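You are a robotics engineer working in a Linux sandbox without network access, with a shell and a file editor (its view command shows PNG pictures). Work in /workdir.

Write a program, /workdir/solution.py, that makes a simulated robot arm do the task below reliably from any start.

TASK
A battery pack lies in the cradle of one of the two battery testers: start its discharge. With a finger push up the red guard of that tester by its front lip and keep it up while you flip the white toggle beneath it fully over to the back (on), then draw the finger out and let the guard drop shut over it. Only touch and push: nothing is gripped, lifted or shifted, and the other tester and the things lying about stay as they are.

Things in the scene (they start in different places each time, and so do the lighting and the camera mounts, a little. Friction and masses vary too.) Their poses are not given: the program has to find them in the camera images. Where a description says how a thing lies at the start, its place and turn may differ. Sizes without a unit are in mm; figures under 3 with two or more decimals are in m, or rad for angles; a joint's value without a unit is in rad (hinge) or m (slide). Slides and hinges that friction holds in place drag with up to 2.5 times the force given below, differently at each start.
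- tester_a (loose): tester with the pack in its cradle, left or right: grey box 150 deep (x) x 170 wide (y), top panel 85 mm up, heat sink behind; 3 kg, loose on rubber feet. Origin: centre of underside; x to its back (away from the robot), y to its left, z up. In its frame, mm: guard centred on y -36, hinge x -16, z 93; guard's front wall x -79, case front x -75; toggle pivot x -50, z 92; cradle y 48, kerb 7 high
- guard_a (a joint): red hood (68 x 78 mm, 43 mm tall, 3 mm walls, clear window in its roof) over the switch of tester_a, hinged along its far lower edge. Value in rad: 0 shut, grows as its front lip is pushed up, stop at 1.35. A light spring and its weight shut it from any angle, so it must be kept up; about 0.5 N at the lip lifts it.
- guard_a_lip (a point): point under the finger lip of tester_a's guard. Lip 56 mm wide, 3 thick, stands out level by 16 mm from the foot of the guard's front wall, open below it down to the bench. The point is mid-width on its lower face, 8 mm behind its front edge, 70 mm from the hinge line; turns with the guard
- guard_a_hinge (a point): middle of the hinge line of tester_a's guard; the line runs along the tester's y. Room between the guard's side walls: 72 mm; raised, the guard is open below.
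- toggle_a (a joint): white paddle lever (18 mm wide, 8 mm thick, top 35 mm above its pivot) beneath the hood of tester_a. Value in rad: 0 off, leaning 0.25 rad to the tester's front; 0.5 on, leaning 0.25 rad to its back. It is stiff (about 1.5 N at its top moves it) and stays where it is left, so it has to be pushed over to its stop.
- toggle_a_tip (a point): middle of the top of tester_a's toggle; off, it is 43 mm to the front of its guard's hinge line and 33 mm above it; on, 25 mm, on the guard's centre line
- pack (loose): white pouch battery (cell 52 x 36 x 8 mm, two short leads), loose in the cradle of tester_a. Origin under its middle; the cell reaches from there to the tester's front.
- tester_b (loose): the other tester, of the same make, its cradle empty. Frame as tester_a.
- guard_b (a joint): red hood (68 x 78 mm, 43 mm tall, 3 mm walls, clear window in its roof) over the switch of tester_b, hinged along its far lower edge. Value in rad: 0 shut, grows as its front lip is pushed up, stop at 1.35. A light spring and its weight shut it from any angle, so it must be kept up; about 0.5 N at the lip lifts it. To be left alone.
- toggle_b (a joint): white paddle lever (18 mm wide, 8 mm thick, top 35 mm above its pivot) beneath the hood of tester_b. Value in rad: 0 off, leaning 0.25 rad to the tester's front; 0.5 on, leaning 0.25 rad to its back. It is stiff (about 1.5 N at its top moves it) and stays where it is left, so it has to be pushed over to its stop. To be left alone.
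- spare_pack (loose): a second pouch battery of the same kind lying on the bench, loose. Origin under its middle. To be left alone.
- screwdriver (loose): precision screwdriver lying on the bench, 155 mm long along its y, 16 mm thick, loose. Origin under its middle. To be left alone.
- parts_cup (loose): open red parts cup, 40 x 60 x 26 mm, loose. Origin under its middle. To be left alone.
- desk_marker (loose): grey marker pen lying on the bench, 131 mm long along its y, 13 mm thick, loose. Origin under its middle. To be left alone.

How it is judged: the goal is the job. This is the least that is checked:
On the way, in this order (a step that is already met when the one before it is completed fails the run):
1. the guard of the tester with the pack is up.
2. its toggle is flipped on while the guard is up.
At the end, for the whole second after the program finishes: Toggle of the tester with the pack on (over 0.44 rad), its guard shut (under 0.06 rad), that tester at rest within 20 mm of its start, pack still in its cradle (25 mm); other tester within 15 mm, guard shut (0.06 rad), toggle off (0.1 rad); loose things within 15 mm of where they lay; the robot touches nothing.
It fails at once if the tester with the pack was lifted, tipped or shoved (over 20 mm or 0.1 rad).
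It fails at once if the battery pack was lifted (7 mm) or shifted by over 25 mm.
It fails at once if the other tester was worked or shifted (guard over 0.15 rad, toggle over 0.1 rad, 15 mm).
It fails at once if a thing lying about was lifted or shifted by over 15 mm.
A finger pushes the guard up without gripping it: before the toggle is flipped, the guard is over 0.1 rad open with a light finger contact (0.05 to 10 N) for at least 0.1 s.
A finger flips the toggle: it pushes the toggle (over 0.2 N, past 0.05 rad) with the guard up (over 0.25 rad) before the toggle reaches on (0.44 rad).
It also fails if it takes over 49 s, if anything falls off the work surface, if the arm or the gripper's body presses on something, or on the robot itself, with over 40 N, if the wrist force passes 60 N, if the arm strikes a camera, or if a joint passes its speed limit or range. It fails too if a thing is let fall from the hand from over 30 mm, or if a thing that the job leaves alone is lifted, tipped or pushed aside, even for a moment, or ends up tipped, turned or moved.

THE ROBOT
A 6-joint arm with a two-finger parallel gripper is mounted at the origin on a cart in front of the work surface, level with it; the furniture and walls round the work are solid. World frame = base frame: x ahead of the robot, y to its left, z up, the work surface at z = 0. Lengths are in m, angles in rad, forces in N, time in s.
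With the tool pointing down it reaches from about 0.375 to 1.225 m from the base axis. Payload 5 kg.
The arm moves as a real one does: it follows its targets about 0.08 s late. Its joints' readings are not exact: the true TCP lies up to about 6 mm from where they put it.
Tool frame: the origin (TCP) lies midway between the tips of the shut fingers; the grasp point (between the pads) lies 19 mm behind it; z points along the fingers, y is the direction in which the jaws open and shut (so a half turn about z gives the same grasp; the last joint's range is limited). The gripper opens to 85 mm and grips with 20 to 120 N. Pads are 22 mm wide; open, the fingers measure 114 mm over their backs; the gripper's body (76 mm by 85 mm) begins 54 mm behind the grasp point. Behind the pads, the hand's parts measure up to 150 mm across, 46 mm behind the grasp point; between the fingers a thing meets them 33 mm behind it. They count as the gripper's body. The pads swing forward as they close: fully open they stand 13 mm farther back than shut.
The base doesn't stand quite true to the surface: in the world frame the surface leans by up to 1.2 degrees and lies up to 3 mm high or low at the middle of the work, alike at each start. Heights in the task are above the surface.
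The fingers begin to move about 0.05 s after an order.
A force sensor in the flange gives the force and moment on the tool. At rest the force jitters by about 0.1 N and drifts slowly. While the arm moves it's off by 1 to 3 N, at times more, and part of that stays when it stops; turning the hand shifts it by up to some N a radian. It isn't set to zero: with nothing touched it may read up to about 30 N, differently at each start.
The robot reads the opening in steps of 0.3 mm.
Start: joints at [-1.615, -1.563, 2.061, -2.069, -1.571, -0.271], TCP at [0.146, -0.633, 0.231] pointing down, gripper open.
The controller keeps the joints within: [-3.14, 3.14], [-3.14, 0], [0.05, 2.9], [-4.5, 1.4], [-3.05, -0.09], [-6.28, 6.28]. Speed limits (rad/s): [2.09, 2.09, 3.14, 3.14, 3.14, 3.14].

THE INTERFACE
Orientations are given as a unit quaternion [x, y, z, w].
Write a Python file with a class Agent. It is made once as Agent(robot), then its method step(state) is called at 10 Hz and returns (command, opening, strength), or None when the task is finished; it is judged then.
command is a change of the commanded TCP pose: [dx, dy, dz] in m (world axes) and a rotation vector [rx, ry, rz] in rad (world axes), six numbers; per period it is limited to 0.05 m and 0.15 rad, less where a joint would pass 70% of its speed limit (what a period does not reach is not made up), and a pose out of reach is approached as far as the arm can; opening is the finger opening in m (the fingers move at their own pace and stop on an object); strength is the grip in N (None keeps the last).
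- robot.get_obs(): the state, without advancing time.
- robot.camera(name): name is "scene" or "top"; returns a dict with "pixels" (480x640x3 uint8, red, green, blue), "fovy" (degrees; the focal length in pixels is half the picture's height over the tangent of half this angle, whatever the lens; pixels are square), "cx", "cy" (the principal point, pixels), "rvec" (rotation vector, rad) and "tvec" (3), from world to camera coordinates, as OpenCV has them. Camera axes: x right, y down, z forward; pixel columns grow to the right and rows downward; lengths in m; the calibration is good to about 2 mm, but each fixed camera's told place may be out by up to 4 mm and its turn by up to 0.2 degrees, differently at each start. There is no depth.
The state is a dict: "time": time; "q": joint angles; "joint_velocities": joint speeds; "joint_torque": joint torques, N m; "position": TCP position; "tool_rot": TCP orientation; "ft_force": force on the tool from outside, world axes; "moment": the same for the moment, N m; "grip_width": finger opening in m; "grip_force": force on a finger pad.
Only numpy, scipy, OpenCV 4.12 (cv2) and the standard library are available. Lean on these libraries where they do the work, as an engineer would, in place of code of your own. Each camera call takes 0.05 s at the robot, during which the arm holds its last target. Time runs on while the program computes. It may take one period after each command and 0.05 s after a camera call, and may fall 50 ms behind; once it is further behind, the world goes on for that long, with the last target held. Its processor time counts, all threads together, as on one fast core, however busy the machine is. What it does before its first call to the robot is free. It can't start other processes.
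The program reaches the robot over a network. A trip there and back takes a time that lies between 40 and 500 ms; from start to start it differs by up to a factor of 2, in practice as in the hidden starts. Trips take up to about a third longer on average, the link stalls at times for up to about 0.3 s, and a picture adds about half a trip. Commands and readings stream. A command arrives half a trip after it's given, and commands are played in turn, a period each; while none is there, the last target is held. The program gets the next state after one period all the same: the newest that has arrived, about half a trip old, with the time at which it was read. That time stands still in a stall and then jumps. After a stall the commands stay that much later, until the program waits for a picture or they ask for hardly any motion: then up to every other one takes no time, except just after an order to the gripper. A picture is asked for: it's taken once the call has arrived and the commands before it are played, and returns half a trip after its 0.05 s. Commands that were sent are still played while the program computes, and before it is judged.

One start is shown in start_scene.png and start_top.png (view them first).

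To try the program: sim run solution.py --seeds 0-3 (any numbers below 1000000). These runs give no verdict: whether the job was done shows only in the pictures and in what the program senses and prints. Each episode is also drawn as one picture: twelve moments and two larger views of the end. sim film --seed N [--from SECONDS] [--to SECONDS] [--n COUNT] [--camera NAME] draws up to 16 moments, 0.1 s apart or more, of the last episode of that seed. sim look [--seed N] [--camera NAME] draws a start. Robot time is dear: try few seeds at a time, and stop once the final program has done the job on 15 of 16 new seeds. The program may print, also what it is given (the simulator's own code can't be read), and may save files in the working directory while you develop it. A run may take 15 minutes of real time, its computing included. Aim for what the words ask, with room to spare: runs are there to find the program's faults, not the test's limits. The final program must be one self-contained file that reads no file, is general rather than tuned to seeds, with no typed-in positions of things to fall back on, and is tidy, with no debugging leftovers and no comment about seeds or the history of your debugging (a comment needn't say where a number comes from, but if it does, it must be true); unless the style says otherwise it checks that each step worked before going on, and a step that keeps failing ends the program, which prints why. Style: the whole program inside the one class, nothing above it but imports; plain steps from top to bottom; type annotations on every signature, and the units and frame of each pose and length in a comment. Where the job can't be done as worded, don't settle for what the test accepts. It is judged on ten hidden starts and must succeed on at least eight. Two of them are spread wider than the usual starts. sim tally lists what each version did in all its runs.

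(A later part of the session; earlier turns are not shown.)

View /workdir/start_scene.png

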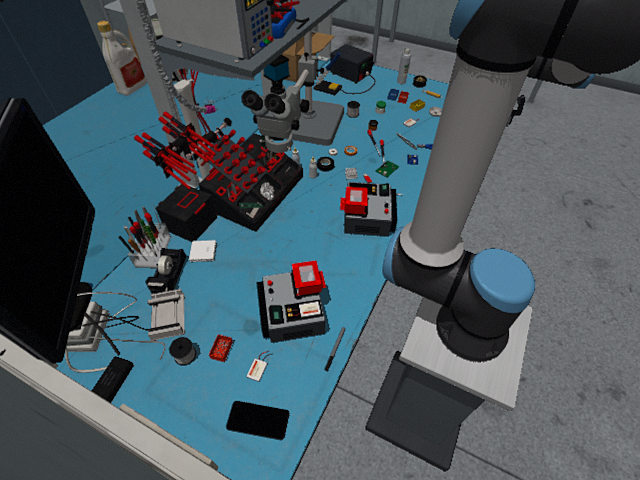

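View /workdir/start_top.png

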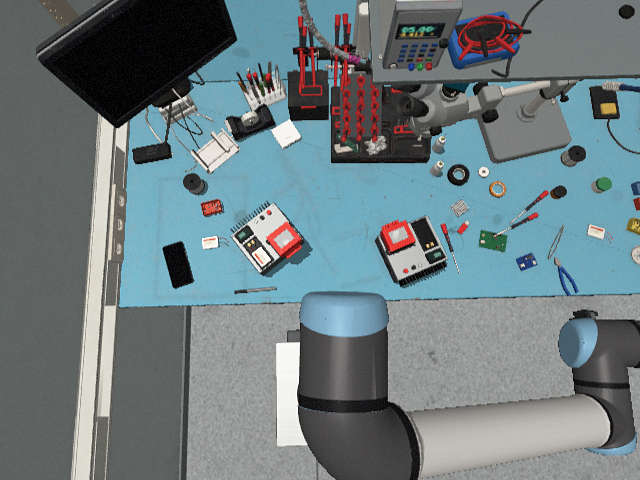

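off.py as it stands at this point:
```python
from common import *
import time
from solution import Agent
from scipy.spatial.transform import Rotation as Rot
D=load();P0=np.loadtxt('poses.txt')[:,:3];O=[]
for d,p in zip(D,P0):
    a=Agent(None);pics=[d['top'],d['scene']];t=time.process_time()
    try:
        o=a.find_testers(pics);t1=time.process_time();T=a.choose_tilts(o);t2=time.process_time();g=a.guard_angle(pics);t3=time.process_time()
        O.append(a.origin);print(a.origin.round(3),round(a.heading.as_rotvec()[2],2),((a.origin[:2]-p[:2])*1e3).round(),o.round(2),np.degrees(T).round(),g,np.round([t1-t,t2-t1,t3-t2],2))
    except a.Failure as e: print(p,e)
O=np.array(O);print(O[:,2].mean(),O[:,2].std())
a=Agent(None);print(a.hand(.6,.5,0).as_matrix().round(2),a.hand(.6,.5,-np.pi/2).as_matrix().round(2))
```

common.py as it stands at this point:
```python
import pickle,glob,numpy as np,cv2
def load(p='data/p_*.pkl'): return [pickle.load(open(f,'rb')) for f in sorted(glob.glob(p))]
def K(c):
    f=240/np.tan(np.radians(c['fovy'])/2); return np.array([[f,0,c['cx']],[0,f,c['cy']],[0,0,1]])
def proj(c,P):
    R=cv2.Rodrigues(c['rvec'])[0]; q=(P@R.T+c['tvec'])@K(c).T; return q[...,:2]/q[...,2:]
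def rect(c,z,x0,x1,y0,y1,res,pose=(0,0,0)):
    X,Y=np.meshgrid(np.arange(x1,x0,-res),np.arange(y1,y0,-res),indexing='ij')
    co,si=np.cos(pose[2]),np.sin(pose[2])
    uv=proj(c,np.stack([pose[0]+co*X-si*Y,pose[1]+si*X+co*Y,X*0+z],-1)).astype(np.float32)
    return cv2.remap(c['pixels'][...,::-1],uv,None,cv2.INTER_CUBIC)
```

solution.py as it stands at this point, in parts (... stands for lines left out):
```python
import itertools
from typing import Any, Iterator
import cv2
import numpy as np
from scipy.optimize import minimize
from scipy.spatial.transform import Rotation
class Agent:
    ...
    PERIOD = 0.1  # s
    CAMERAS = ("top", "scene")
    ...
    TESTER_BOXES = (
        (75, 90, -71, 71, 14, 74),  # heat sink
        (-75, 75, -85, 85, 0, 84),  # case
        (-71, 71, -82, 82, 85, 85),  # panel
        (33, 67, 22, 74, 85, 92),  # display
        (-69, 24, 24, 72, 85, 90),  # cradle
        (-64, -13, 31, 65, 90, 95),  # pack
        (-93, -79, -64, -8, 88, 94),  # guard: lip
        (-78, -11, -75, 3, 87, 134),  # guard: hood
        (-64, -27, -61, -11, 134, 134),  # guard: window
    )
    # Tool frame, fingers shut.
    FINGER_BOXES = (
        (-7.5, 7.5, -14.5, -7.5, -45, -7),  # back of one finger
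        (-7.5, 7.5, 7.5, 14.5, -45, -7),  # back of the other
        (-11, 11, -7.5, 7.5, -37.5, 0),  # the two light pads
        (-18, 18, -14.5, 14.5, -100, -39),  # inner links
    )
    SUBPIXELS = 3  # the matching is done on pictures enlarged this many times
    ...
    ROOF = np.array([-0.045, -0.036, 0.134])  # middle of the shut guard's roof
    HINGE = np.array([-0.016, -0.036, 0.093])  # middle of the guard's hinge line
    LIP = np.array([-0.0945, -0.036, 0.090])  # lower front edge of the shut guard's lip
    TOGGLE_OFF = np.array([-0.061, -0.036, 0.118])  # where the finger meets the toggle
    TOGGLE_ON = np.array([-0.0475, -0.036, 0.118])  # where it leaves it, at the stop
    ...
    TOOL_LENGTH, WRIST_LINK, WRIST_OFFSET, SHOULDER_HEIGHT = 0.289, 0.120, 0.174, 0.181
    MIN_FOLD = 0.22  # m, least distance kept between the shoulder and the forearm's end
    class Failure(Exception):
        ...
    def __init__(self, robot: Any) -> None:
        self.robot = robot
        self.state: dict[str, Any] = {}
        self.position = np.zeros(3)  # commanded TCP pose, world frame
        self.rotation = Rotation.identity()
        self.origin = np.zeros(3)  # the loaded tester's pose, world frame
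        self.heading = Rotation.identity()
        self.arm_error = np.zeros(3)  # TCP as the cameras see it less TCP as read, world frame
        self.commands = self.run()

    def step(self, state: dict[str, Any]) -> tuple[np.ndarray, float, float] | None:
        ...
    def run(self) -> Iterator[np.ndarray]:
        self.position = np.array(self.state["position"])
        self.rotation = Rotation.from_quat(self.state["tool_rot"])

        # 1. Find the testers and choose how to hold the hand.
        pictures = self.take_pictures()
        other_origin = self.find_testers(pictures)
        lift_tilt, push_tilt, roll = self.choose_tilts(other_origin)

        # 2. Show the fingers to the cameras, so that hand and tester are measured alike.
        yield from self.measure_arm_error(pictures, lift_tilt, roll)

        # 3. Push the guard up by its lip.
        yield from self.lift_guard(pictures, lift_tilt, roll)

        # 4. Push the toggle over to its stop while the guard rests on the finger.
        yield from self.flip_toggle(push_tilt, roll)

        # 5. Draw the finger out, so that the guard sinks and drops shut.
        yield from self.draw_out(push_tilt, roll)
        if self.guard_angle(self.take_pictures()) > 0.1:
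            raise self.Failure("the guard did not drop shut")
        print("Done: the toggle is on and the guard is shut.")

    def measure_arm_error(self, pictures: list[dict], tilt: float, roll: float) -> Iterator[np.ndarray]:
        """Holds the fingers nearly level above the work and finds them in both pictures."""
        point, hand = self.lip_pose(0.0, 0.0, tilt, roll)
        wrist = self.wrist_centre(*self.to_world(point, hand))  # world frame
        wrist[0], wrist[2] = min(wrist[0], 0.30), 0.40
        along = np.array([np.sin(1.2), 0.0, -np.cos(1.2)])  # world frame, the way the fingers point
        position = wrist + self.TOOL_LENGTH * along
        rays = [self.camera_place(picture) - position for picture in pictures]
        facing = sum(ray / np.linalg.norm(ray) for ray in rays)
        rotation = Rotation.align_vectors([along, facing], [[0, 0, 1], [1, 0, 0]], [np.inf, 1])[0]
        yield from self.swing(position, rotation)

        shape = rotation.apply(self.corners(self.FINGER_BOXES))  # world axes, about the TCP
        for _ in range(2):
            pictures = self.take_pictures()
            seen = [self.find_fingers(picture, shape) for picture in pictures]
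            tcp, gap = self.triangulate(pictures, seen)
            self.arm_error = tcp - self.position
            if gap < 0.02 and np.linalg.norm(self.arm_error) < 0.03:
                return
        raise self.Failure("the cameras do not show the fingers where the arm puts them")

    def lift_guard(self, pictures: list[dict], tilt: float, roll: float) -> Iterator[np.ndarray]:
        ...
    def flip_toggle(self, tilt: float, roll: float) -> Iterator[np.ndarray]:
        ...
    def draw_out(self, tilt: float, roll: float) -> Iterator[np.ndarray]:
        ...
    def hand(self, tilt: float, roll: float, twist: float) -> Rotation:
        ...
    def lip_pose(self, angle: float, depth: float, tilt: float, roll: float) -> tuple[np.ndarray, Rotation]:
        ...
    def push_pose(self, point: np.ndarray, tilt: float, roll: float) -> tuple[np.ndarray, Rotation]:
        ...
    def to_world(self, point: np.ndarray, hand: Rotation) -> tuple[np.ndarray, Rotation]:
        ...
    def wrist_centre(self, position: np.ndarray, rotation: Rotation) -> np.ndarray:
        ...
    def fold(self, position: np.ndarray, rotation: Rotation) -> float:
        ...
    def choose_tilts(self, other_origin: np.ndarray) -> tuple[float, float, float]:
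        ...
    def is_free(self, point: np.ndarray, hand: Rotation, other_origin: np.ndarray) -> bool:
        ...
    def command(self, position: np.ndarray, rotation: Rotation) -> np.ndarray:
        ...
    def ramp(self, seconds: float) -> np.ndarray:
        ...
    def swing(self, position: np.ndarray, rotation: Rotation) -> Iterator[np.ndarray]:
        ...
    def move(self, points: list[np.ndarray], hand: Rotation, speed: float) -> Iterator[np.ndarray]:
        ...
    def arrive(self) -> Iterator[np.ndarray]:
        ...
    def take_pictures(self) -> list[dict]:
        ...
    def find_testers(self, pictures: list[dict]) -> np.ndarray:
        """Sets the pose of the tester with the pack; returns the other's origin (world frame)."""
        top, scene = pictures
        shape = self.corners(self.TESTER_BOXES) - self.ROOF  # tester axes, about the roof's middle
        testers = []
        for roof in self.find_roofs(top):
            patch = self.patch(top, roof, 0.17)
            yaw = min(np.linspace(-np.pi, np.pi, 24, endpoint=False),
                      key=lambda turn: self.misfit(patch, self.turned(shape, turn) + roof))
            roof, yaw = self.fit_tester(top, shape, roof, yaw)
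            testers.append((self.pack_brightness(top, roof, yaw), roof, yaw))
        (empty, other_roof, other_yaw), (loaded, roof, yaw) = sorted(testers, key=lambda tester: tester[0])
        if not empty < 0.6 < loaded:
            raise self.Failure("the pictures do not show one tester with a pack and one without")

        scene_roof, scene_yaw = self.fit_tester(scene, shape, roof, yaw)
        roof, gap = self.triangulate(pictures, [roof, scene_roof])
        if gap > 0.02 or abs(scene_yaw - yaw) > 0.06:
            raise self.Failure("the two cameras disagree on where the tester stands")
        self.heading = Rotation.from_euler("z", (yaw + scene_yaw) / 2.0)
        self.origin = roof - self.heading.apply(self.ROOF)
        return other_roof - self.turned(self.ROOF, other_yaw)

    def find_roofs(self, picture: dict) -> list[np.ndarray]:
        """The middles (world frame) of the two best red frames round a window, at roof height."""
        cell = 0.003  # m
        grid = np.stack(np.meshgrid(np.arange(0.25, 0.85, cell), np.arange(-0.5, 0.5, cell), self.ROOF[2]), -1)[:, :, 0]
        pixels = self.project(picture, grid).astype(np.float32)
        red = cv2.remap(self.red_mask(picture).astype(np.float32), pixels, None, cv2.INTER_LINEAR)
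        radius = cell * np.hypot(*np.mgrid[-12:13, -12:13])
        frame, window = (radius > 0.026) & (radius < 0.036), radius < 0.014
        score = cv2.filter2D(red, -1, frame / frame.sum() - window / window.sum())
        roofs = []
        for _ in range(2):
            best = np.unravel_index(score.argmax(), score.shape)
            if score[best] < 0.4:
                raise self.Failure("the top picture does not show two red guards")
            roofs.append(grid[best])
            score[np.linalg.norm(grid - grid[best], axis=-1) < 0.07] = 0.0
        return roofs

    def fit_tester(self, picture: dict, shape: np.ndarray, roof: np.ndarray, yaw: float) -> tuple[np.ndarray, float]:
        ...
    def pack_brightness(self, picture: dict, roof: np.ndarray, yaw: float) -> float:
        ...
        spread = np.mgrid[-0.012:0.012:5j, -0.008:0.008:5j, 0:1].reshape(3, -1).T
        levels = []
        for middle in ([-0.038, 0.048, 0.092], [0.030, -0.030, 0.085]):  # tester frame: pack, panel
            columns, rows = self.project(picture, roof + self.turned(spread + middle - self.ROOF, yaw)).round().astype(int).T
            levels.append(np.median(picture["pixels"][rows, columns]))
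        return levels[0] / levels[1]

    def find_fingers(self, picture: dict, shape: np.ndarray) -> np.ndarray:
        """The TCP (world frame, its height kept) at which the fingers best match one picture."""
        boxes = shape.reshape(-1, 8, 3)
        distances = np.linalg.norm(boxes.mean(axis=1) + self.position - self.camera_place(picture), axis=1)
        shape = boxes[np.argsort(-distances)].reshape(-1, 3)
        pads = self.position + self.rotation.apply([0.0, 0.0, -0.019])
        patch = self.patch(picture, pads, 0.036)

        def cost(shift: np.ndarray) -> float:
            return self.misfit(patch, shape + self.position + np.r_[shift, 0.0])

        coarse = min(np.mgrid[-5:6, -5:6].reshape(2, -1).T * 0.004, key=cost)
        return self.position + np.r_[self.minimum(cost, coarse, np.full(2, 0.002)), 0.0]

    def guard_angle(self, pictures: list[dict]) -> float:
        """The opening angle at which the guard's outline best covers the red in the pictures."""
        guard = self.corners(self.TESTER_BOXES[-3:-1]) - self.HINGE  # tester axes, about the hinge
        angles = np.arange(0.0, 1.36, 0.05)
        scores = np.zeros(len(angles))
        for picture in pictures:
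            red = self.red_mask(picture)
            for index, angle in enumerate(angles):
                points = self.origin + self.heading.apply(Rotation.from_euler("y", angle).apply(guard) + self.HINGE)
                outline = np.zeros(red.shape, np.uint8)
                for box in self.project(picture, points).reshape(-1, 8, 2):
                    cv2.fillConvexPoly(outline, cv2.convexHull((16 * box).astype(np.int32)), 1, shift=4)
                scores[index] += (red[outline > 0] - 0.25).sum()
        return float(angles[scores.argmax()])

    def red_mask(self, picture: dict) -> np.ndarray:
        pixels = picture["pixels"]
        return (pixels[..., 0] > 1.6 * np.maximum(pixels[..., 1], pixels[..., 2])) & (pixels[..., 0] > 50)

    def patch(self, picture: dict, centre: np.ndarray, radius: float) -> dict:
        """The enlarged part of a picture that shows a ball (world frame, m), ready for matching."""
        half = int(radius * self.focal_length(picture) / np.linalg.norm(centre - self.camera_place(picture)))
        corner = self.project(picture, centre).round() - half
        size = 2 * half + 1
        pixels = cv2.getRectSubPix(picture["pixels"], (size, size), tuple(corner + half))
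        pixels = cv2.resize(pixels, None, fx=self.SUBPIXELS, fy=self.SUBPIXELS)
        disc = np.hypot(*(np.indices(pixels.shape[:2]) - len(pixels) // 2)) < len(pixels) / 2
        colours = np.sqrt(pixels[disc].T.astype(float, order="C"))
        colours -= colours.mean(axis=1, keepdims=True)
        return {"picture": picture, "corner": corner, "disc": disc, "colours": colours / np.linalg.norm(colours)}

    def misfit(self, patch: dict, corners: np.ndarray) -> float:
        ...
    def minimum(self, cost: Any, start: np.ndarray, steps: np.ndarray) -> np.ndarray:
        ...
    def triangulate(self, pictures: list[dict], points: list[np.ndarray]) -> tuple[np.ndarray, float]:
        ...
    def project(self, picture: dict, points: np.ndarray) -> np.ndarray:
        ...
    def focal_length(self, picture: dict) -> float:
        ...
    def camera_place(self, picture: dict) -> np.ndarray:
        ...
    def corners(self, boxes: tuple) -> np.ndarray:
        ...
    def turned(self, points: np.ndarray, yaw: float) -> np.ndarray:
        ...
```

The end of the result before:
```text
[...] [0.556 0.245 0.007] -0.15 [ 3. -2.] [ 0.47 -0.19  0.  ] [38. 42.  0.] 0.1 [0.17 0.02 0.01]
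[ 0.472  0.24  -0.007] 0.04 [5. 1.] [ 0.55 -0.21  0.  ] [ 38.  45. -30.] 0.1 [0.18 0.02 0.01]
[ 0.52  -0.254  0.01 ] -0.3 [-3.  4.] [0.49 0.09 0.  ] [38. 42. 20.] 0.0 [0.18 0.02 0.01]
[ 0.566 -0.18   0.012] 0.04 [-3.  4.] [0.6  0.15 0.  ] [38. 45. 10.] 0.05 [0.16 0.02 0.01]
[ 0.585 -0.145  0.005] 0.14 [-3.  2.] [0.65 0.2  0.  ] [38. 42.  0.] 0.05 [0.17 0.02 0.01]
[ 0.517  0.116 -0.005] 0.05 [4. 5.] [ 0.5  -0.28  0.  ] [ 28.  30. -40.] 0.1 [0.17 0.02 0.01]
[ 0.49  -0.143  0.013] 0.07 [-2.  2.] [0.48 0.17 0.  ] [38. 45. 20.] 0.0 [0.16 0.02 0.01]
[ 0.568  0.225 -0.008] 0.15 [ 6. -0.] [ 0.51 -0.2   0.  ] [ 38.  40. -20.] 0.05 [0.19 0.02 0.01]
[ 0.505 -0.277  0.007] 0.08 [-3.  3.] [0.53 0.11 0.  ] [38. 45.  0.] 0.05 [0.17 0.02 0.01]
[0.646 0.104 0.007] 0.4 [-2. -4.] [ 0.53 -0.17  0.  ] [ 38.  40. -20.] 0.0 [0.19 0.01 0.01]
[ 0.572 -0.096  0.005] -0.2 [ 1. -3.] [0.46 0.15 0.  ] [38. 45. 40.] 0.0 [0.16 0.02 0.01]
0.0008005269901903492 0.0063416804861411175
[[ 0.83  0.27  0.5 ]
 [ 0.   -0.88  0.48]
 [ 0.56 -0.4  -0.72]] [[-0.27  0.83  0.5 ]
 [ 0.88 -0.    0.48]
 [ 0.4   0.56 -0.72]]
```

```bash
cd /workdir; python3 - <<'E'
s=open('solution.py').read()
s=s.replace("""        self.arm_error = np.zeros(3)  #""","""        self.roofs: list[np.ndarray] = []  # its guard's roof as each camera alone puts it, world frame
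        self.arm_error = np.zeros(3)  #""")
s=s.replace("""        roof, gap = self.triangulate(pictures, [roof, scene_roof])""","""        self.roofs = [roof, scene_roof]
        roof, gap = self.triangulate(pictures, self.roofs)""")
s=s.replace("""        angles = np.arange(0.0, 1.36, 0.05)""","""        angles = np.arange(0.0, 1.36, 0.025)""")
s=s.replace("""        for picture in pictures:
            red = self.red_mask(picture)
""","""        for picture, roof in zip(pictures, self.roofs):
            red = self.red_mask(picture)
            hinge = roof + self.heading.apply(self.HINGE - self.ROOF)  # world frame
""")
s=s.replace("self.origin + self.heading.apply(Rotation.from_euler(\"y\", angle).apply(guard) + self.HINGE)","hinge + (self.heading * Rotation.from_euler(\"y\", angle)).apply(guard)")
open('solution.py','w').write(s)
E
OMP_NUM_THREADS=1 python3 off.py | sed 's/.*\] \(0[.0-9]*\) \[0.*/\1/' | head -40 | sort | uniq -c
cat > wrap.txt <<'E'


import pickle, time as _t
_Base = Agent
class Agent(_Base):
    def __init__(s, robot):
        super().__init__(robot); s.log=[]; s.pics=[]; s.phase='start'; s.report=None
    def take_pictures(s):
        p=super().take_pictures(); s.pics.append((s.phase,p,s.position.copy(),s.rotation.as_quat())); return p
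    def guard_angle(s,p):
        a=super().guard_angle(p); print('guard',round(a,3),end='; '); return a
    def choose_tilts(s,o):
        r=super().choose_tilts(o); s.tilts=r; print('at',s.origin.round(3),round(s.heading.as_rotvec()[2],2),'tilts',np.degrees(r).round(),end='; '); return r
    def step(s,st):
        c=super().step(st)
        g=s.commands.gi_yieldfrom
        if g is not None: s.phase=g.__name__
        s.log.append(dict(st,cmd=s.position.copy(),phase=s.phase))
        if c is None:
            print('arm_err',(s.arm_error*1e3).round(1),'push',s.report and np.round(s.report,4),'q3max',round(max(l['q'][2] for l in s.log),2))
            pickle.dump(dict(log=s.log,pics=s.pics,origin=s.origin,yaw=s.heading.as_rotvec()[2],err=s.arm_error,roofs=s.roofs,tilts=getattr(s,'tilts',None),report=s.report),open(f'data/r_{_t.time():.3f}.pkl','wb'))
        return c
E
cat > go.sh <<'E'
cat solution.py wrap.txt > dev.py; sim run dev.py --seeds $1
E
cat > show.py <<'E'
from common import *
import sys
from scipy.spatial.transform import Rotation as Rot
r=load('data/r_*')[int(sys.argv[1])];H=Rot.from_euler('z',-r['yaw']);print(r['origin'],np.degrees(r['tilts']))
L=[l for l in r['log'] if l['phase'] in sys.argv[2].split(',')];f0=L[0]['ft_force']
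for l in L[::int(sys.argv[3]) if len(sys.argv)>3 else 1]: print(round(l['time'],1),l['phase'][:4],(H.apply(l['position']+r['err']-r['origin'])*1e3).round(1),round(H.apply(l['cmd']-l['position'])[0]*1e3,1),H.apply(l['ft_force']-f0).round(1),round(l['grip_force'],1))
E
sh go.sh 1; python3 show.py -1 lift_guard,flip_toggle,draw_out
```

```text
     19 0.0
     10 0.025
      9 0.05
      1 0.07500000000000001
      1 0.1
seed 1: ran (6.52 s, 0.18 s of it while the program computed)
  peaks (forces smoothed over 0.04 s; joint_speed as a share of its limit): {'wrist_N': 0.34, 'joint_speed': 0.18}
  printed:
    at [ 0.562 -0.184  0.002] 0.41 tilts [38. 45.  0.]; Stopped: the cameras do not show the fingers where the arm puts them
    arm_err [13.4  0.2 -7.3] push None q3max 2.55
seed 1 drawn, picture: /workdir/pics/film_42_1.png
1 run
[ 0.56238387 -0.18399156  0.00216083] [37.5 45.   0. ]
Traceback (most recent call last):
  File "/workdir/show.py", line 5, in <module>
    L=[l for l in r['log'] if l['phase'] in sys.argv[2].split(',')];f0=L[0]['ft_force']
                                                                       ~^^^
IndexError: list index out of range
```

```bash
cd /workdir; cat > fv.py <<'E'
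from common import *
import sys
from solution import Agent
from scipy.spatial.transform import Rotation as Rot
rows=[]
for r in load('data/r_*')[-int(sys.argv[1]):]:
    ph,pics,p,q=r['pics'][1];a=Agent(None);a.position=p;a.rotation=Rot.from_quat(q);shape=a.rotation.apply(a.corners(a.FINGER_BOXES));T=[];S=[]
    for c in pics:
        s=a.find_fingers(c,shape);S.append(s);o=proj(c,p).round().astype(int)-[35,35]
        im=cv2.resize(c['pixels'][o[1]:o[1]+70,o[0]:o[0]+70,::-1],None,fx=6,fy=6,interpolation=cv2.INTER_CUBIC)
        for b in ((proj(c,shape+s)-o+.5)*6-.5).reshape(-1,8,2)[2:3]: cv2.polylines(im,[cv2.convexHull(b.astype(np.int32))],True,(0,255,255))
        cv2.circle(im,tuple(((proj(c,p)-o+.5)*6).astype(int)),2,(0,0,255),-1);T.append(im)
    t,g=a.triangulate(pics,S);print(((np.array(S)-p)*1e3).round(1).tolist(),((t-p)*1e3).round(1),round(g*1e3,1),'tester gap',round(a.triangulate(pics,r['roofs'])[1]*1e3,1),'org z',round((r['origin']-t+p)[2]*1e3,1),'y',r['origin'][:2].round(2))
    rows.append(cv2.hconcat(T))
if len(rows)%2: rows.append(rows[0]*0)
cv2.imwrite('z.png',cv2.vconcat([cv2.hconcat(rows[i:i+2]) for i in range(0,len(rows),2)]))
E
python3 fv.py 1
```

View /workdir/z.png

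```text
[[25.3, 4.1, 0.0], [-5.1, 13.0, 0.0]] [13.6  0.1 -7.6] 27.2 tester gap 5.1 org z 9.8 y [ 0.56 -0.18]
```

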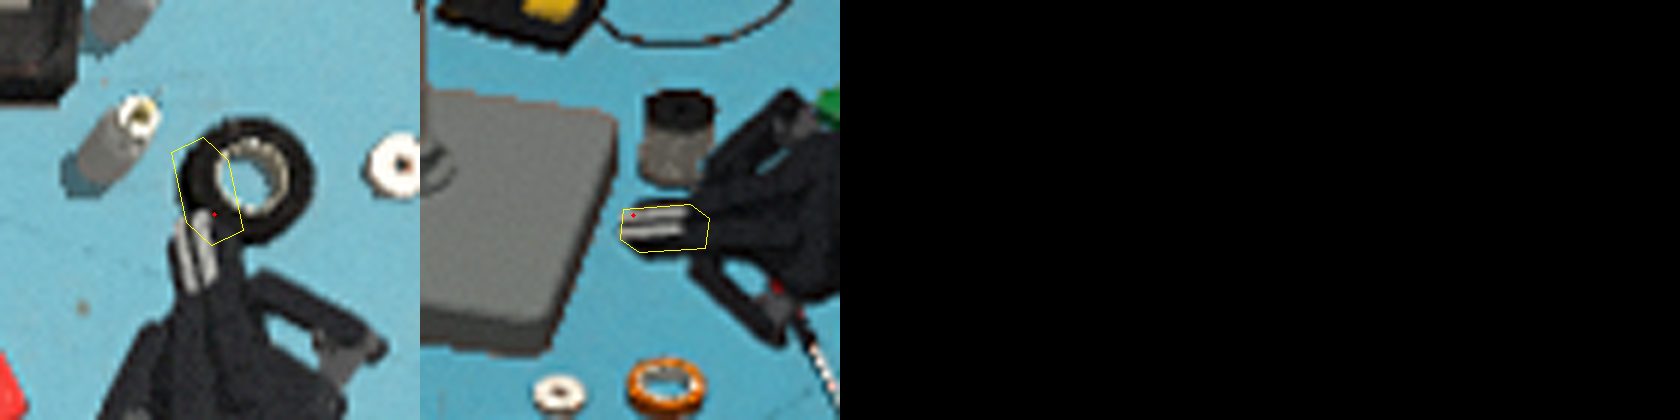

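```bash
cd /workdir; python3 - <<'E'
s=open('solution.py').read()
a=s.index("    # Tool frame, fingers shut.");b=s.index("    SUBPIXELS")
s=s[:a]+'''    # Tool frame, fingers shut, in the order in which they cover one another when seen from +x.
    FINGER_BOXES = (
        (-7.5, 7.5, -14, 14, -45, -7),  # dark backs of the fingers
        (11, 11, -7.5, 7.5, -37.5, 0),  # light sides of the pads
        (11, 11, -1, 1, -37.5, 0),  # dark line between them
        (-18, 18, -14, 14, -60, -39),  # dark inner links
    )
'''+s[b:]
a=s.index("        shape = rotation.apply(self.corners(self.FINGER");b=s.index("            tcp, gap")
s=s[:a]+'''        for _ in range(2):
            seen = [self.find_fingers(now, before) for now, before in zip(self.take_pictures(), pictures)]
'''+s[b:]
a=s.index("    def find_fingers");b=s.index("    def guard_angle")
s=s[:a]+'''    def find_fingers(self, picture: dict, before: dict) -> np.ndarray:
        """Where one camera alone puts the TCP (world frame). `before` shows the scene without the hand."""
        centre, half, reach = self.project(picture, self.position), 40, 10 * self.SUBPIXELS  # pixels
        now, empty = (self.enlarge(view, centre.round(), half) for view in (picture, before))
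        changed = np.clip(np.abs(now - empty).max(axis=2) / 60.0, 0.0, 1.0)
        light = np.clip((now.min(axis=2) - 40.0) / 90.0, 0.0, 1.0)
        grey = np.clip(1.5 - np.ptp(now, axis=2) / 30.0, 0.0, 1.0)

        corners = self.position + self.rotation.apply(self.corners(self.FINGER_BOXES))
        points = (self.project(picture, corners) - centre.round() + half + 0.5) * self.SUBPIXELS - 0.5
        drawing = np.zeros(now.shape[:2], np.uint8)
        for box, shade in zip(points.reshape(-1, 8, 2), (1, 2, 1, 1)):  # 1 dark, 2 light
            cv2.fillConvexPoly(drawing, cv2.convexHull((16 * box).astype(np.int32)), shade, shift=4)
        drawing = drawing[reach:-reach, reach:-reach]

        score = sum(cv2.matchTemplate(likeness + changed - 1.0, np.float32(drawing == shade), cv2.TM_CCORR)
                    for shade, likeness in ((1, grey * (1.0 - light)), (2, grey * light)))
        shift = (np.array(cv2.minMaxLoc(score)[3]) - reach) / self.SUBPIXELS  # pixels
        turn = cv2.Rodrigues(picture["rvec"])[0]
        depth = (turn @ self.position + picture["tvec"])[2]
        return self.position + np.r_[shift, 0.0] @ turn * depth / self.focal_length(picture)

'''+s[b:]
a=s.index("        corner = self.project(picture, centre).round() - half");b=s.index("        disc = np.hypot")
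s=s[:a]+'''        middle = self.project(picture, centre).round()
        pixels = self.enlarge(picture, middle, half)
'''+s[b:]
s=s.replace('"corner": corner,','"corner": middle - half,')
s=s.replace('''    def patch(self''','''    def enlarge(self, picture: dict, middle: np.ndarray, half: int) -> np.ndarray:
        """The square that reaches `half` pixels from the pixel `middle`, enlarged."""
        pixels = cv2.getRectSubPix(picture["pixels"], (2 * half + 1, 2 * half + 1), tuple(middle))
        return cv2.resize(np.float32(pixels), None, fx=self.SUBPIXELS, fy=self.SUBPIXELS)

    def patch(self''')
open('solution.py','w').write(s)
s=open('fv.py').read()
s=s.replace("for c in pics:","for c,b0 in zip(pics,r['pics'][0][1]):").replace("find_fingers(c,shape)","find_fingers(c,b0)").replace("[2:3]","[[0,1,3]]")
open('fv.py','w').write(s)
E
python3 fv.py 1
```

View /workdir/z.png

```text
[[-21.9, 2.9, -3.8], [-8.1, 2.1, -4.4]] [-15.5   4.1  -3.3] 12.9 tester gap 5.1 org z 5.4 y [ 0.56 -0.18]
```

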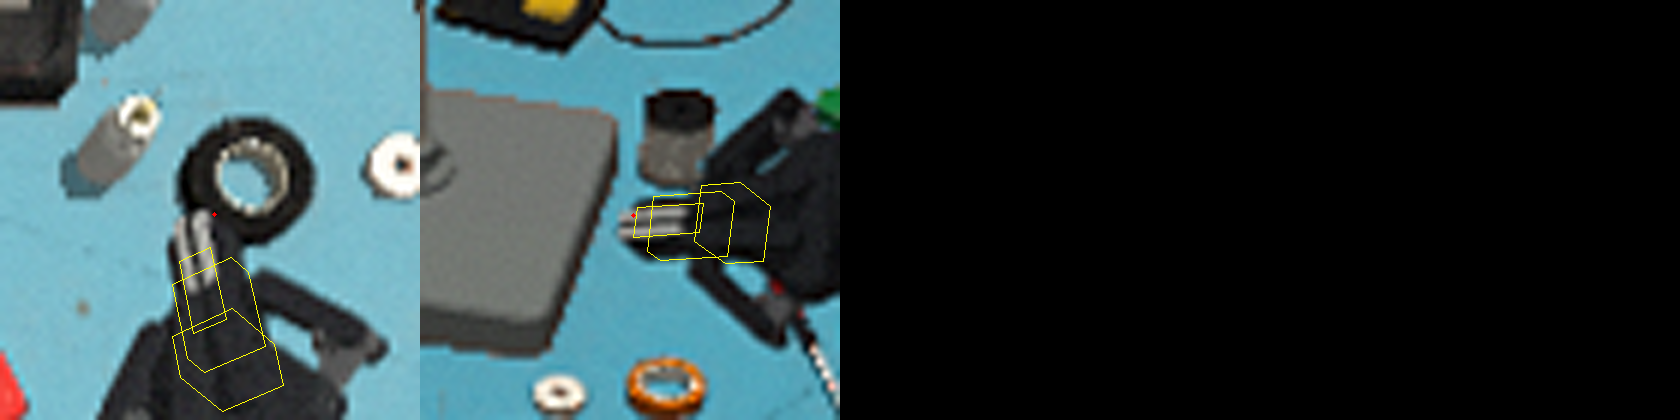

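```bash
cd /workdir; python3 - <<'E'
s=open('solution.py').read()
a=s.index("    # Tool frame, fingers shut");b=s.index("    SUBPIXELS")
s=s[:a]+'''    # Tool frame, fingers shut: the light sides of the two pads, and the links that hide their root.
    PAD_BOXES = ((11, 11, -7.5, -1, -37.5, 0), (11, 11, 1, 7.5, -37.5, 0))
    LINK_BOXES = ((-18, 18, -14, 14, -60, -39),)
'''+s[b:]
s=s.replace("            seen = [self.find_fingers(now, before) for now, before in zip(self.take_pictures(), pictures)]\n","            pictures = self.take_pictures()\n            seen = [self.find_fingers(picture) for picture in pictures]\n")
a=s.index("    def find_fingers");b=s.index("        shift = (np.array(cv2.minMaxLoc")
s=s[:a]+'''    def find_fingers(self, picture: dict) -> np.ndarray:
        """Where one camera alone puts the TCP (world frame), from the pads' two light stripes."""
        middle, half, reach = self.project(picture, self.position).round(), 32, 9 * self.SUBPIXELS  # pixels
        pixels = self.enlarge(picture, middle, half)
        whiteness = np.maximum(pixels.min(axis=2) - np.ptp(pixels, axis=2), 0.0)

        corners = self.position + self.rotation.apply(self.corners(self.PAD_BOXES + self.LINK_BOXES))
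        points = (self.project(picture, corners) - middle + half + 0.5) * self.SUBPIXELS - 0.5
        stripes = np.zeros(whiteness.shape, np.float32)
        for box, shade in zip(points.reshape(-1, 8, 2), (1, 1, 0)):
            cv2.fillConvexPoly(stripes, cv2.convexHull((16 * box).astype(np.int32)), shade, shift=4)
        stripes = stripes[reach:-reach, reach:-reach]
        surround = cv2.dilate(stripes, np.ones((4 * self.SUBPIXELS + 1,) * 2, np.uint8))
        score = cv2.matchTemplate(whiteness, cv2.blur(stripes, (self.SUBPIXELS,) * 2), cv2.TM_CCOEFF_NORMED, mask=surround)
        score = np.nan_to_num(score, posinf=0.0)
        self.sc = score.max()

'''+s[b:]
open('solution.py','w').write(s)
s=open('fv.py').read()
s=s.replace("find_fingers(c,b0)","find_fingers(c);print(round(a.sc,2),end=' ')").replace("[[0,1,3]]","[[0,1]]").replace("FINGER_BOXES","PAD_BOXES")
open('fv.py','w').write(s)
E
python3 fv.py 1
```

View /workdir/z.png

```text
0.88 0.94 [[-7.5, 5.3, -1.4], [-2.1, 6.1, -5.2]] [-3.6  3.8 -6.9] 4.6 tester gap 5.1 org z 9.0 y [ 0.56 -0.18]
```

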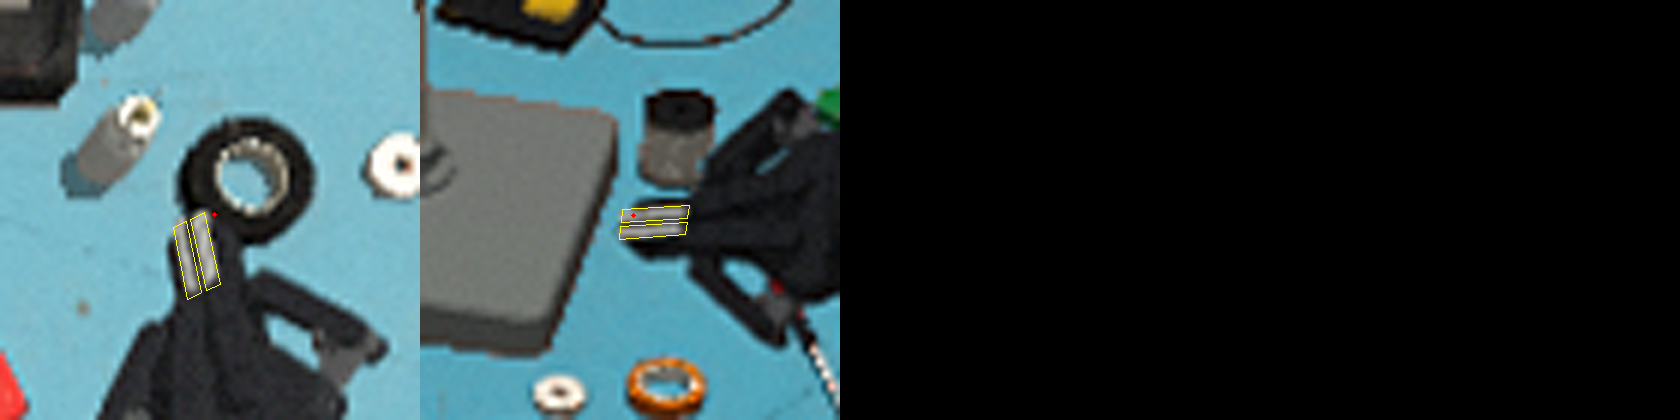

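```bash
cd /workdir; sh go.sh 1; python3 show.py -1 lift_guard,flip_toggle,draw_out
```

```text
seed 1: ran (26.23 s, 0.18 s of it while the program computed)
  peaks (forces smoothed over 0.04 s; joint_speed as a share of its limit): {'wrist_N': 11.46, 'joint_speed': 0.36}
  printed:
    at [ 0.562 -0.184  0.002] 0.41 tilts [38. 45.  0.]; guard 0.75; guard 0.025; Done: the toggle is on and the guard is shut.
    arm_err [-3.6  3.8 -6.9] push [ 4.08920e+00  1.01666e+01 -4.00000e-04] q3max 2.59
seed 1 drawn, picture: /workdir/pics/film_43_1.png
1 run
[ 0.56238387 -0.18399156  0.00216083] [37.5 45.   0. ]
4.6 lift [ -53.5 -130.6  286.2] -0.5 [0. 0. 0.] 0.0
5.0 lift [ -53.5 -130.6  286.2] -1.9 [-0.3 -0.2 -0. ] 0.0
5.1 lift [ -53.8 -130.4  285.2] -4.1 [-0.3 -0.1  0.6] 0.0
5.2 lift [ -54.9 -129.5  281.6] -6.5 [0.2 0.  1.2] 0.0
5.3 lift [ -57.  -127.6  275.1] -9.0 [ 0.9  0.2 -0.1] 0.0
5.4 lift [ -60.  -124.7  266.1] -11.6 [ 0.  -0.2  0.7] 0.0
5.5 lift [ -63.8 -120.7  255.8] -14.2 [ 0.3 -0.2  1.1] 0.0
5.6 lift [ -68.8 -115.2  243.4] -16.4 [ 3.3 -0.7  2.2] 0.0
5.7 lift [ -74.9 -108.1  230.2] -17.9 [ 0.9 -1.5  0.8] 0.0
5.8 lift [-81.7 -99.7 217. ] -18.7 [ 1.1 -0.2  1. ] 0.0
5.9 lift [-89.  -90.2 204.5] -18.7 [ 1.3 -1.1  1.5] 0.0
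6.0 lift [-96.6 -80.  193.3] -17.6 [-0.8 -0.8  0.8] 0.0
6.1 lift [-104.   -69.7  183.6] -15.7 [ 1.6 -2.7  3.3] 0.0
6.2 lift [-110.9  -59.9  175.8] -12.9 [ 1.5 -1.9  1.7] 0.0
6.3 lift [-116.9  -51.3  169.8] -9.5 [ 1.2 -1.3  2.7] 0.0
6.4 lift [-121.7  -44.3  165.5] -5.6 [ 1.  -1.3  0.9] 0.0
6.5 lift [-125.   -39.3  162.8] -2.2 [ 1.6 -1.9  1.3] 0.0
6.6 lift [-126.7  -36.8  161.5] -0.5 [ 1.9 -1.4  1.9] 0.0
6.7 lift [-127.2  -36.1  161.1] 0.0 [ 1.8 -2.   2.3] 0.0
6.8 lift [-127.2  -36.   161. ] 0.2 [ 1.9 -2.   2.2] 0.0
6.9 lift [-127.2  -36.   160.4] 0.5 [ 2.3 -1.7  2.1] 0.0
7.0 lift [-127.1  -36.1  157.8] 0.8 [ 1.5 -1.3  3. ] 0.0
7.1 lift [-126.9  -36.1  153.1] 1.0 [ 1.7 -2.5  2.3] 0.0
7.2 lift [-126.5  -36.1  146.1] 1.2 [ 1.3 -0.7  1.9] 0.0
7.3 lift [-126.1  -36.1  137.4] 1.3 [ 1.  -2.7  2. ] 0.0
7.4 lift [-125.6  -36.1  127.4] 1.4 [ 0.4 -1.9  3.1] 0.0
7.5 lift [-125.   -36.   116.5] 1.4 [ 1.6 -2.5  3.2] 0.0
7.6 lift [-124.5  -36.1  105.4] 1.3 [ 0.7 -2.   1.8] 0.0
7.7 lift [-124.   -36.1   94.6] 1.1 [ 0.7 -3.3  2. ] 0.0
7.8 lift [-123.5  -36.    84.5] 0.9 [ 1.3 -2.7  3.2] 0.0
7.9 lift [-123.   -36.    75.9] 0.7 [ 1.1 -1.5  1.7] 0.0
8.0 lift [-122.7  -36.    68.9] 0.4 [ 2.3 -2.1  2.3] 0.0
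8.1 lift [-122.4  -35.9   64.1] 0.2 [ 1.3 -0.6  1.9] 0.0
8.2 lift [-122.3  -35.9   61.7] 0.0 [ 1.8 -1.9  2.1] 0.0
8.3 lift [-122.3  -35.9   61. ] 0.4 [ 1.5 -1.6  2. ] 0.0
8.4 lift [-122.3  -36.    61. ] 1.5 [ 1.3 -1.6  2.5] 0.0
8.5 lift [-122.1  -36.    61. ] 3.1 [ 1.5 -1.7  2.2] 0.0
8.6 lift [-121.3  -36.    61. ] 4.7 [ 1.2 -1.6  2.1] 0.0
8.7 lift [-119.9  -36.    61. ] 6.1 [ 0.9 -1.3  2. ] 0.0
8.8 lift [-117.8  -36.    61. ] 7.2 [ 1.5 -1.8  2. ] 0.0
8.9 lift [-115.2  -36.    61. ] 7.9 [ 0.7 -1.8  2.2] 0.0
9.0 lift [-112.2  -36.    61. ] 8.2 [ 0.8 -1.9  1.7] 0.0
9.1 lift [-108.9  -36.    61. ] 8.2 [ 1.4 -1.8  1.7] 0.0
9.2 lift [-105.6  -36.    61. ] 7.7 [ 1.  -2.1  2. ] 0.0
9.3 lift [-102.3  -36.    61. ] 6.8 [ 1.5 -1.4  1.7] 0.0
9.4 lift [-99.3 -36.   61. ] 5.6 [ 1.1 -2.   2.1] 0.0
9.5 lift [-96.7 -36.   61. ] 4.1 [ 1.3 -1.6  1.7] 0.0
9.6 lift [-94.7 -36.   61. ] 2.4 [ 1.6 -1.7  2.2] 0.0
9.7 lift [-93.2 -36.   61. ] 1.0 [ 1.6 -1.9  2. ] 0.0
9.8 lift [-92.5 -36.   61. ] 0.2 [ 1.5 -1.7  2.4] 0.0
9.9 lift [-92.3 -36.   61. ] 0.0 [ 1.2 -1.8  2.1] 0.0
10.0 lift [-92.3 -36.   61.2] -0.0 [ 1.  -1.7  1.9] 0.0
10.1 lift [-92.3 -36.   61.7] 0.0 [ 1.5 -1.7  1.9] 0.0
10.2 lift [-92.3 -36.   62.7] 0.0 [ 1.4 -1.7  2.5] 0.0
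10.3 lift [-92.3 -36.   64.2] -0.0 [ 1.7 -2.4  2. ] 0.0
10.4 lift [-92.3 -36.   66.2] -0.2 [ 1.5 -2.1  1.9] 0.0
10.5 lift [-92.3 -36.   68.6] -0.3 [ 1.8 -2.   1.8] 0.0
10.6 lift [-92.4 -36.   71.5] -0.1 [ 1.6 -1.6  0.6] 0.2
10.7 lift [-92.5 -36.   74.6] 0.2 [ 1.3 -1.7  1.1] 0.2
10.8 lift [-92.5 -36.   78.1] 0.6 [ 1.2 -1.5  0.8] 0.2
10.9 lift [-92.4 -35.9  81.8] 1.1 [ 1.1 -1.3  1.3] 0.2
11.0 lift [-92.1 -36.   85.8] 1.6 [ 1.5 -1.6  1.8] 0.2
11.1 lift [-91.6 -36.   89.8] 2.1 [ 1.  -1.3  1.5] 0.2
11.2 lift [-90.9 -36.   93.8] 2.5 [ 1.3 -2.   1.2] 0.2
11.3 lift [-90.  -36.   97.9] 2.9 [ 1.5 -2.1  1. ] 0.2
11.4 lift [-89.  -36.  101.8] 3.1 [ 2.  -1.8  1.6] 0.2
11.5 lift [-87.8 -36.  105.5] 3.3 [ 1.8 -2.3  0.8] 0.2
11.6 lift [-86.5 -36.  109. ] 3.3 [ 1.2 -1.9  0.9] 0.2
11.7 lift [-85.2 -36.  112.2] 3.2 [ 0.6 -2.3  0.8] 0.2
11.8 lift [-83.8 -36.  115.1] 3.0 [ 1.5 -1.8  1.2] 0.2
11.9 lift [-82.6 -36.  117.6] 2.6 [ 0.8 -1.8  1.5] 0.2
12.0 lift [-81.4 -36.  119.8] 2.1 [ 1.5 -2.7  1.3] 0.2
12.1 lift [-80.4 -36.  121.5] 1.5 [ 1.5 -2.1  1.1] 0.2
12.2 lift [-79.6 -36.  122.8] 0.9 [ 1.4 -1.8  1. ] 0.2
12.3 lift [-79.1 -36.  123.7] 0.3 [ 1.5 -1.7  1.1] 0.2
12.4 flip [-78.9 -36.  124.1] 0.1 [ 1.2 -2.   1.2] 0.2
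12.8 flip [-78.8 -36.  124.2] 0.1 [ 1.1 -1.9  1.5] 0.2
12.9 flip [-78.8 -36.  124.2] 0.2 [ 1.2 -2.4  1.7] 0.2
13.0 flip [-78.8 -36.1 124.1] 0.2 [ 1.  -2.9  1.9] 0.2
13.1 flip [-78.7 -36.1 123.9] 0.3 [ 0.9 -1.3  1.6] 0.2
13.2 flip [-78.6 -36.1 123.6] 0.3 [ 0.9 -1.5  2. ] 0.2
13.3 flip [-78.5 -36.1 123.2] 0.4 [ 1.8 -1.2  1.6] 0.2
13.4 flip [-78.4 -36.  122.7] 0.4 [ 0.8 -1.1  1.1] 0.2
13.5 flip [-78.2 -36.  122.1] 0.5 [-0.3 -1.6  1.7] 0.2
13.6 flip [-78.  -36.  121.4] 0.5 [-0.8 -1.1  1.3] 0.2
13.7 flip [-77.9 -36.  120.7] 0.5 [ 0.6 -1.9  0.9] 0.2
13.8 flip [-77.7 -36.  119.9] 0.5 [-0.3 -1.3  1.3] 0.2
13.9 flip [-77.4 -36.  119.1] 0.5 [ 0.  -1.8  1.2] 0.2
14.0 flip [-77.2 -36.  118.3] 0.5 [-0.3  0.   1.6] 0.2
14.1 flip [-77.  -36.  117.5] 0.5 [ 0.1 -0.8  0.8] 0.2
14.2 flip [-76.8 -36.  116.7] 0.5 [ 0.6 -1.6  1.7] 0.2
14.3 flip [-76.6 -36.  115.9] 0.5 [-1.9 -0.1  0.8] 0.2
14.4 flip [-76.4 -36.  115.2] 0.4 [-1.9 -0.3  0.7] 0.2
14.5 flip [-76.3 -36.  114.5] 0.4 [-2.   0.7 -1. ] 0.2
14.6 flip [-76.1 -36.  113.9] 0.3 [-1.8  0.6 -0.7] 0.2
14.7 flip [-76.  -36.  113.4] 0.3 [-1.9 -0.5 -0.5] 0.2
14.8 flip [-75.9 -36.  113. ] 0.2 [-1.9 -1.1 -0.8] 0.2
14.9 flip [-75.8 -36.  112.7] 0.1 [-1.9 -0.6 -0.1] 0.2
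15.0 flip [-75.7 -36.  112.5] 0.1 [-2.3 -0.8 -0.4] 0.2
15.1 flip [-75.7 -36.  112.4] 0.0 [-2.4 -1.  -0.7] 0.2
15.2 flip [-75.7 -36.  112.3] 0.8 [-2.6 -1.  -0.9] 0.2
15.3 flip [-75.7 -36.  112.4] 1.6 [-2.8 -1.  -0.9] 0.2
15.4 flip [-75.2 -36.  112.3] 2.0 [-2.7 -0.9 -0.4] 0.2
15.5 flip [-74.5 -36.  112.3] 2.0 [-2.9 -0.8 -0.5] 0.2
15.6 flip [-73.7 -36.  112.3] 2.0 [-3.2 -0.7 -1. ] 0.2
15.7 flip [-72.9 -36.  112.3] 2.0 [-3.  -0.1 -1.2] 0.2
15.8 flip [-72.1 -36.  112.3] 2.0 [-3.  -0.2 -1.4] 0.2
15.9 flip [-71.3 -36.  112.3] 2.0 [-3.2 -0.1 -1. ] 0.2
16.0 flip [-70.5 -36.  112.3] 2.0 [-3.2 -0.2 -0.9] 0.2
16.1 flip [-69.7 -36.  112.3] 2.0 [-3.4 -0.5 -1.1] 0.2
16.2 flip [-68.9 -36.  112.3] 2.0 [-3.2  0.1 -0.8] 0.2
16.3 flip [-68.1 -36.  112.3] 2.0 [-3.5 -0.1 -1. ] 0.4
16.4 flip [-67.3 -36.1 112.3] 2.1 [-5.6  0.3  1.1] 1.9
16.5 flip [-66.5 -36.1 112.4] 2.0 [-6.7  1.   3.3] 2.9
16.6 flip [-65.7 -36.2 112.5] 2.0 [-4.8 -1.8 -2.4] 1.2
16.7 flip [-64.9 -36.2 112.4] 2.1 [-5.4 -1.3  0.8] 1.3
16.8 flip [-64.1 -36.2 112.5] 2.1 [-6.1 -0.3  1.6] 1.6
16.9 flip [-63.3 -36.2 112.5] 2.1 [-6.3 -0.3  2.1] 1.8
17.0 flip [-62.5 -36.2 112.5] 2.1 [-6.5 -0.1  2.8] 1.8
17.1 flip [-61.7 -36.2 112.5] 2.1 [-6.3 -0.3  2. ] 1.8
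17.2 flip [-60.9 -36.2 112.5] 2.1 [-6.   0.3  2.6] 1.8
17.3 flip [-60.1 -36.2 112.5] 1.4 [-5.7 -0.1  3. ] 1.8
17.4 flip [-59.3 -36.3 112.5] 0.8 [-5.7  0.1  2.4] 1.8
17.5 flip [-58.8 -36.2 112.5] 0.6 [-5.4 -0.1  2.6] 1.8
17.6 flip [-58.6 -36.2 112.5] 0.5 [-5.3 -0.1  2.7] 1.8
17.7 flip [-58.4 -36.3 112.5] 0.5 [-5.7  0.1  2.7] 1.8
17.8 flip [-58.2 -36.3 112.5] 0.5 [-5.2  0.2  2.8] 1.8
17.9 flip [-58.  -36.3 112.5] 0.5 [-5.2  0.1  3.2] 1.8
18.0 flip [-57.8 -36.3 112.6] 0.5 [-5.4  0.2  2.9] 1.8
18.1 flip [-57.6 -36.3 112.6] 0.5 [-5.2  0.1  3.1] 1.8
18.2 flip [-57.4 -36.3 112.6] 0.5 [-5.4  0.1  3.4] 1.8
18.3 flip [-57.2 -36.3 112.6] 0.5 [-5.2 -0.   3.5] 1.8
18.4 flip [-57.  -36.3 112.6] 0.5 [-5.3  0.2  3.4] 1.8
18.5 flip [-56.8 -36.3 112.6] 0.5 [-5.5 -0.1  3.3] 1.8
18.6 flip [-56.6 -36.3 112.6] 0.5 [-5.3 -0.1  3.2] 1.8
18.7 flip [-56.4 -36.3 112.6] 0.5 [-5.2 -0.2  3.3] 1.8
18.8 flip [-56.2 -36.3 112.6] 0.5 [-5.4 -0.   3.1] 1.8
18.9 flip [-56.  -36.3 112.6] 0.5 [-5.2 -0.4  3.1] 1.8
19.0 flip [-55.8 -36.3 112.6] 0.5 [-5.3 -0.3  2.9] 1.8
19.1 flip [-55.6 -36.3 112.6] 0.5 [-5.2 -0.6  2.9] 1.8
19.2 flip [-55.4 -36.3 112.6] 0.5 [-5.6 -0.6  2.9] 1.8
19.3 flip [-55.2 -36.3 112.5] 0.5 [-5.2 -0.6  2.6] 1.8
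19.4 flip [-55.  -36.3 112.5] 0.5 [-5.1 -0.7  2.7] 1.8
19.5 flip [-54.8 -36.3 112.5] 0.5 [-5.3 -1.1  2.4] 1.8
19.6 flip [-54.6 -36.2 112.5] 0.5 [-5.2 -0.9  2.4] 1.8
19.7 flip [-54.4 -36.2 112.5] 0.5 [-5.5 -0.8  2.2] 1.7
19.8 flip [-54.2 -36.2 112.5] 0.5 [-5.3 -1.2  2.2] 1.7
19.9 flip [-54.  -36.2 112.5] 0.5 [-6.2 -0.8  2.4] 2.3
20.0 flip [-53.8 -36.3 112.5] 0.6 [-8.4 -0.2  3.3] 3.3
20.1 flip [-53.7 -36.3 112.5] 0.6 [-10.6   0.2   4.1] 4.5
20.2 flip [-53.5 -36.3 112.5] -2.5 [-12.8   0.7   5.1] 5.7
20.3 draw [-53.4 -36.4 112.5] -3.0 [-11.2  -0.1   4.1] 5.1
20.4 draw [-54.8 -36.2 112.4] -2.3 [-1.8 -0.9 -1.4] 0.2
20.5 draw [-56.1 -36.  112.3] -2.2 [-1.8 -0.5 -1.9] 0.2
20.6 draw [-56.7 -36.  112.3] -3.3 [-2.  -0.8 -1.4] 0.2
20.7 draw [-57.7 -36.  112.3] -4.4 [-1.9 -0.8 -0.9] 0.2
20.8 draw [-59.2 -36.  112.3] -5.5 [-2.  -0.9 -1. ] 0.2
20.9 draw [-61.1 -36.  112.3] -6.5 [-2.4 -0.9 -1.6] 0.2
21.0 draw [-63.5 -36.  112.3] -7.5 [-1.5 -0.5 -1.4] 0.2
21.1 draw [-66.2 -36.  112.3] -8.3 [-2.  -0.8 -1.5] 0.2
21.2 draw [-69.3 -36.  112.3] -9.0 [-1.6 -0.4 -2.3] 0.2
21.3 draw [-72.8 -36.  112.3] -8.4 [-1.1 -0.2 -2. ] 0.2
21.4 draw [-76.4 -36.  112.3] -7.7 [-2.  -0.6 -1.2] 0.2
21.5 draw [-79.7 -36.  111. ] -7.3 [-1.8 -0.1 -1.5] 0.2
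21.6 draw [-82.7 -36.  108.3] -7.3 [-1.8 -0.4 -1.1] 0.2
21.7 draw [-85.6 -36.  105.4] -7.3 [-1.3 -0.5 -0.5] 0.2
21.8 draw [-88.5 -36.  102.4] -7.1 [-1.2 -0.3 -1.1] 0.1
21.9 draw [-91.5 -36.   99.5] -7.5 [-2.1 -0.3 -0.9] 0.1
22.0 draw [-94.3 -36.   96.7] -8.1 [-2.4 -0.6 -1.3] 0.1
22.1 draw [-97.4 -35.9  94.4] -8.1 [-1.3 -0.4 -1.3] 0.2
22.2 draw [-100.7  -35.9   93.1] -7.6 [-1.5  0.1 -1.3] 0.1
22.3 draw [-104.   -36.    92.1] -6.8 [-1.4 -0.6 -0.2] 0.0
22.4 draw [-107.   -36.    91.3] -5.9 [-1.8 -0.4 -0.6] 0.0
22.5 draw [-109.6  -36.    90.5] -4.9 [-1.7 -0.6 -0.5] 0.0
22.6 draw [-111.8  -36.    89.8] -3.9 [-1.  -0.1 -0.2] 0.0
22.7 draw [-113.7  -36.    89.2] -2.7 [-1.6 -0.5 -0.3] 0.0
22.8 draw [-115.1  -36.    88.8] -1.6 [-1.5 -0.1 -0.4] 0.0
22.9 draw [-116.   -36.    88.5] -0.6 [-1.3  0.  -0.6] 0.0
23.0 draw [-116.5  -36.    88.4] -0.3 [-1.3 -0.2 -0.4] 0.0
23.1 draw [-116.6  -36.    88.4] -0.5 [-1.2  0.1 -0.7] 0.0
23.2 draw [-116.7  -36.    89.1] -1.0 [-1.2 -0.2 -0.9] 0.0
23.3 draw [-117.   -35.9   92.1] -1.6 [-1.8  0.3 -0.7] 0.0
23.4 draw [-117.5  -35.9   97.9] -2.0 [-1.8 -0.2 -1. ] 0.0
23.5 draw [-118.2  -36.   106.2] -2.4 [-2.  -0.6 -1.8] 0.0
23.6 draw [-119.   -36.   116.7] -2.6 [-2.9  0.3 -0.9] 0.0
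23.7 draw [-120.   -36.   128.7] -2.7 [-1.5  0.2 -1.6] 0.0
23.8 draw [-121.1  -36.1  141.7] -2.7 [-1.8 -1.  -0.6] 0.0
23.9 draw [-122.2  -36.1  155.1] -2.5 [-1.5  0.5 -1.6] 0.0
24.0 draw [-123.3  -36.1  168.1] -2.3 [-0.5  0.8 -0.5] 0.0
24.1 draw [-124.3  -36.1  180.1] -1.9 [-2.3 -0.2 -1.3] 0.0
24.2 draw [-125.2  -36.1  190.5] -1.4 [-2.1 -0.1  0.3] 0.0
24.3 draw [-125.9  -36.1  198.9] -0.8 [-1.5 -0.9 -0.6] 0.0
24.4 draw [-126.3  -36.1  204.6] -0.3 [-2.1 -0.1 -1.3] 0.0
24.5 draw [-126.6  -36.1  207.6] -0.1 [-1.4 -0.2 -1.2] 0.0
24.6 draw [-126.7  -36.1  208.4] -0.0 [-1.6 -0.1 -1.3] 0.0
```

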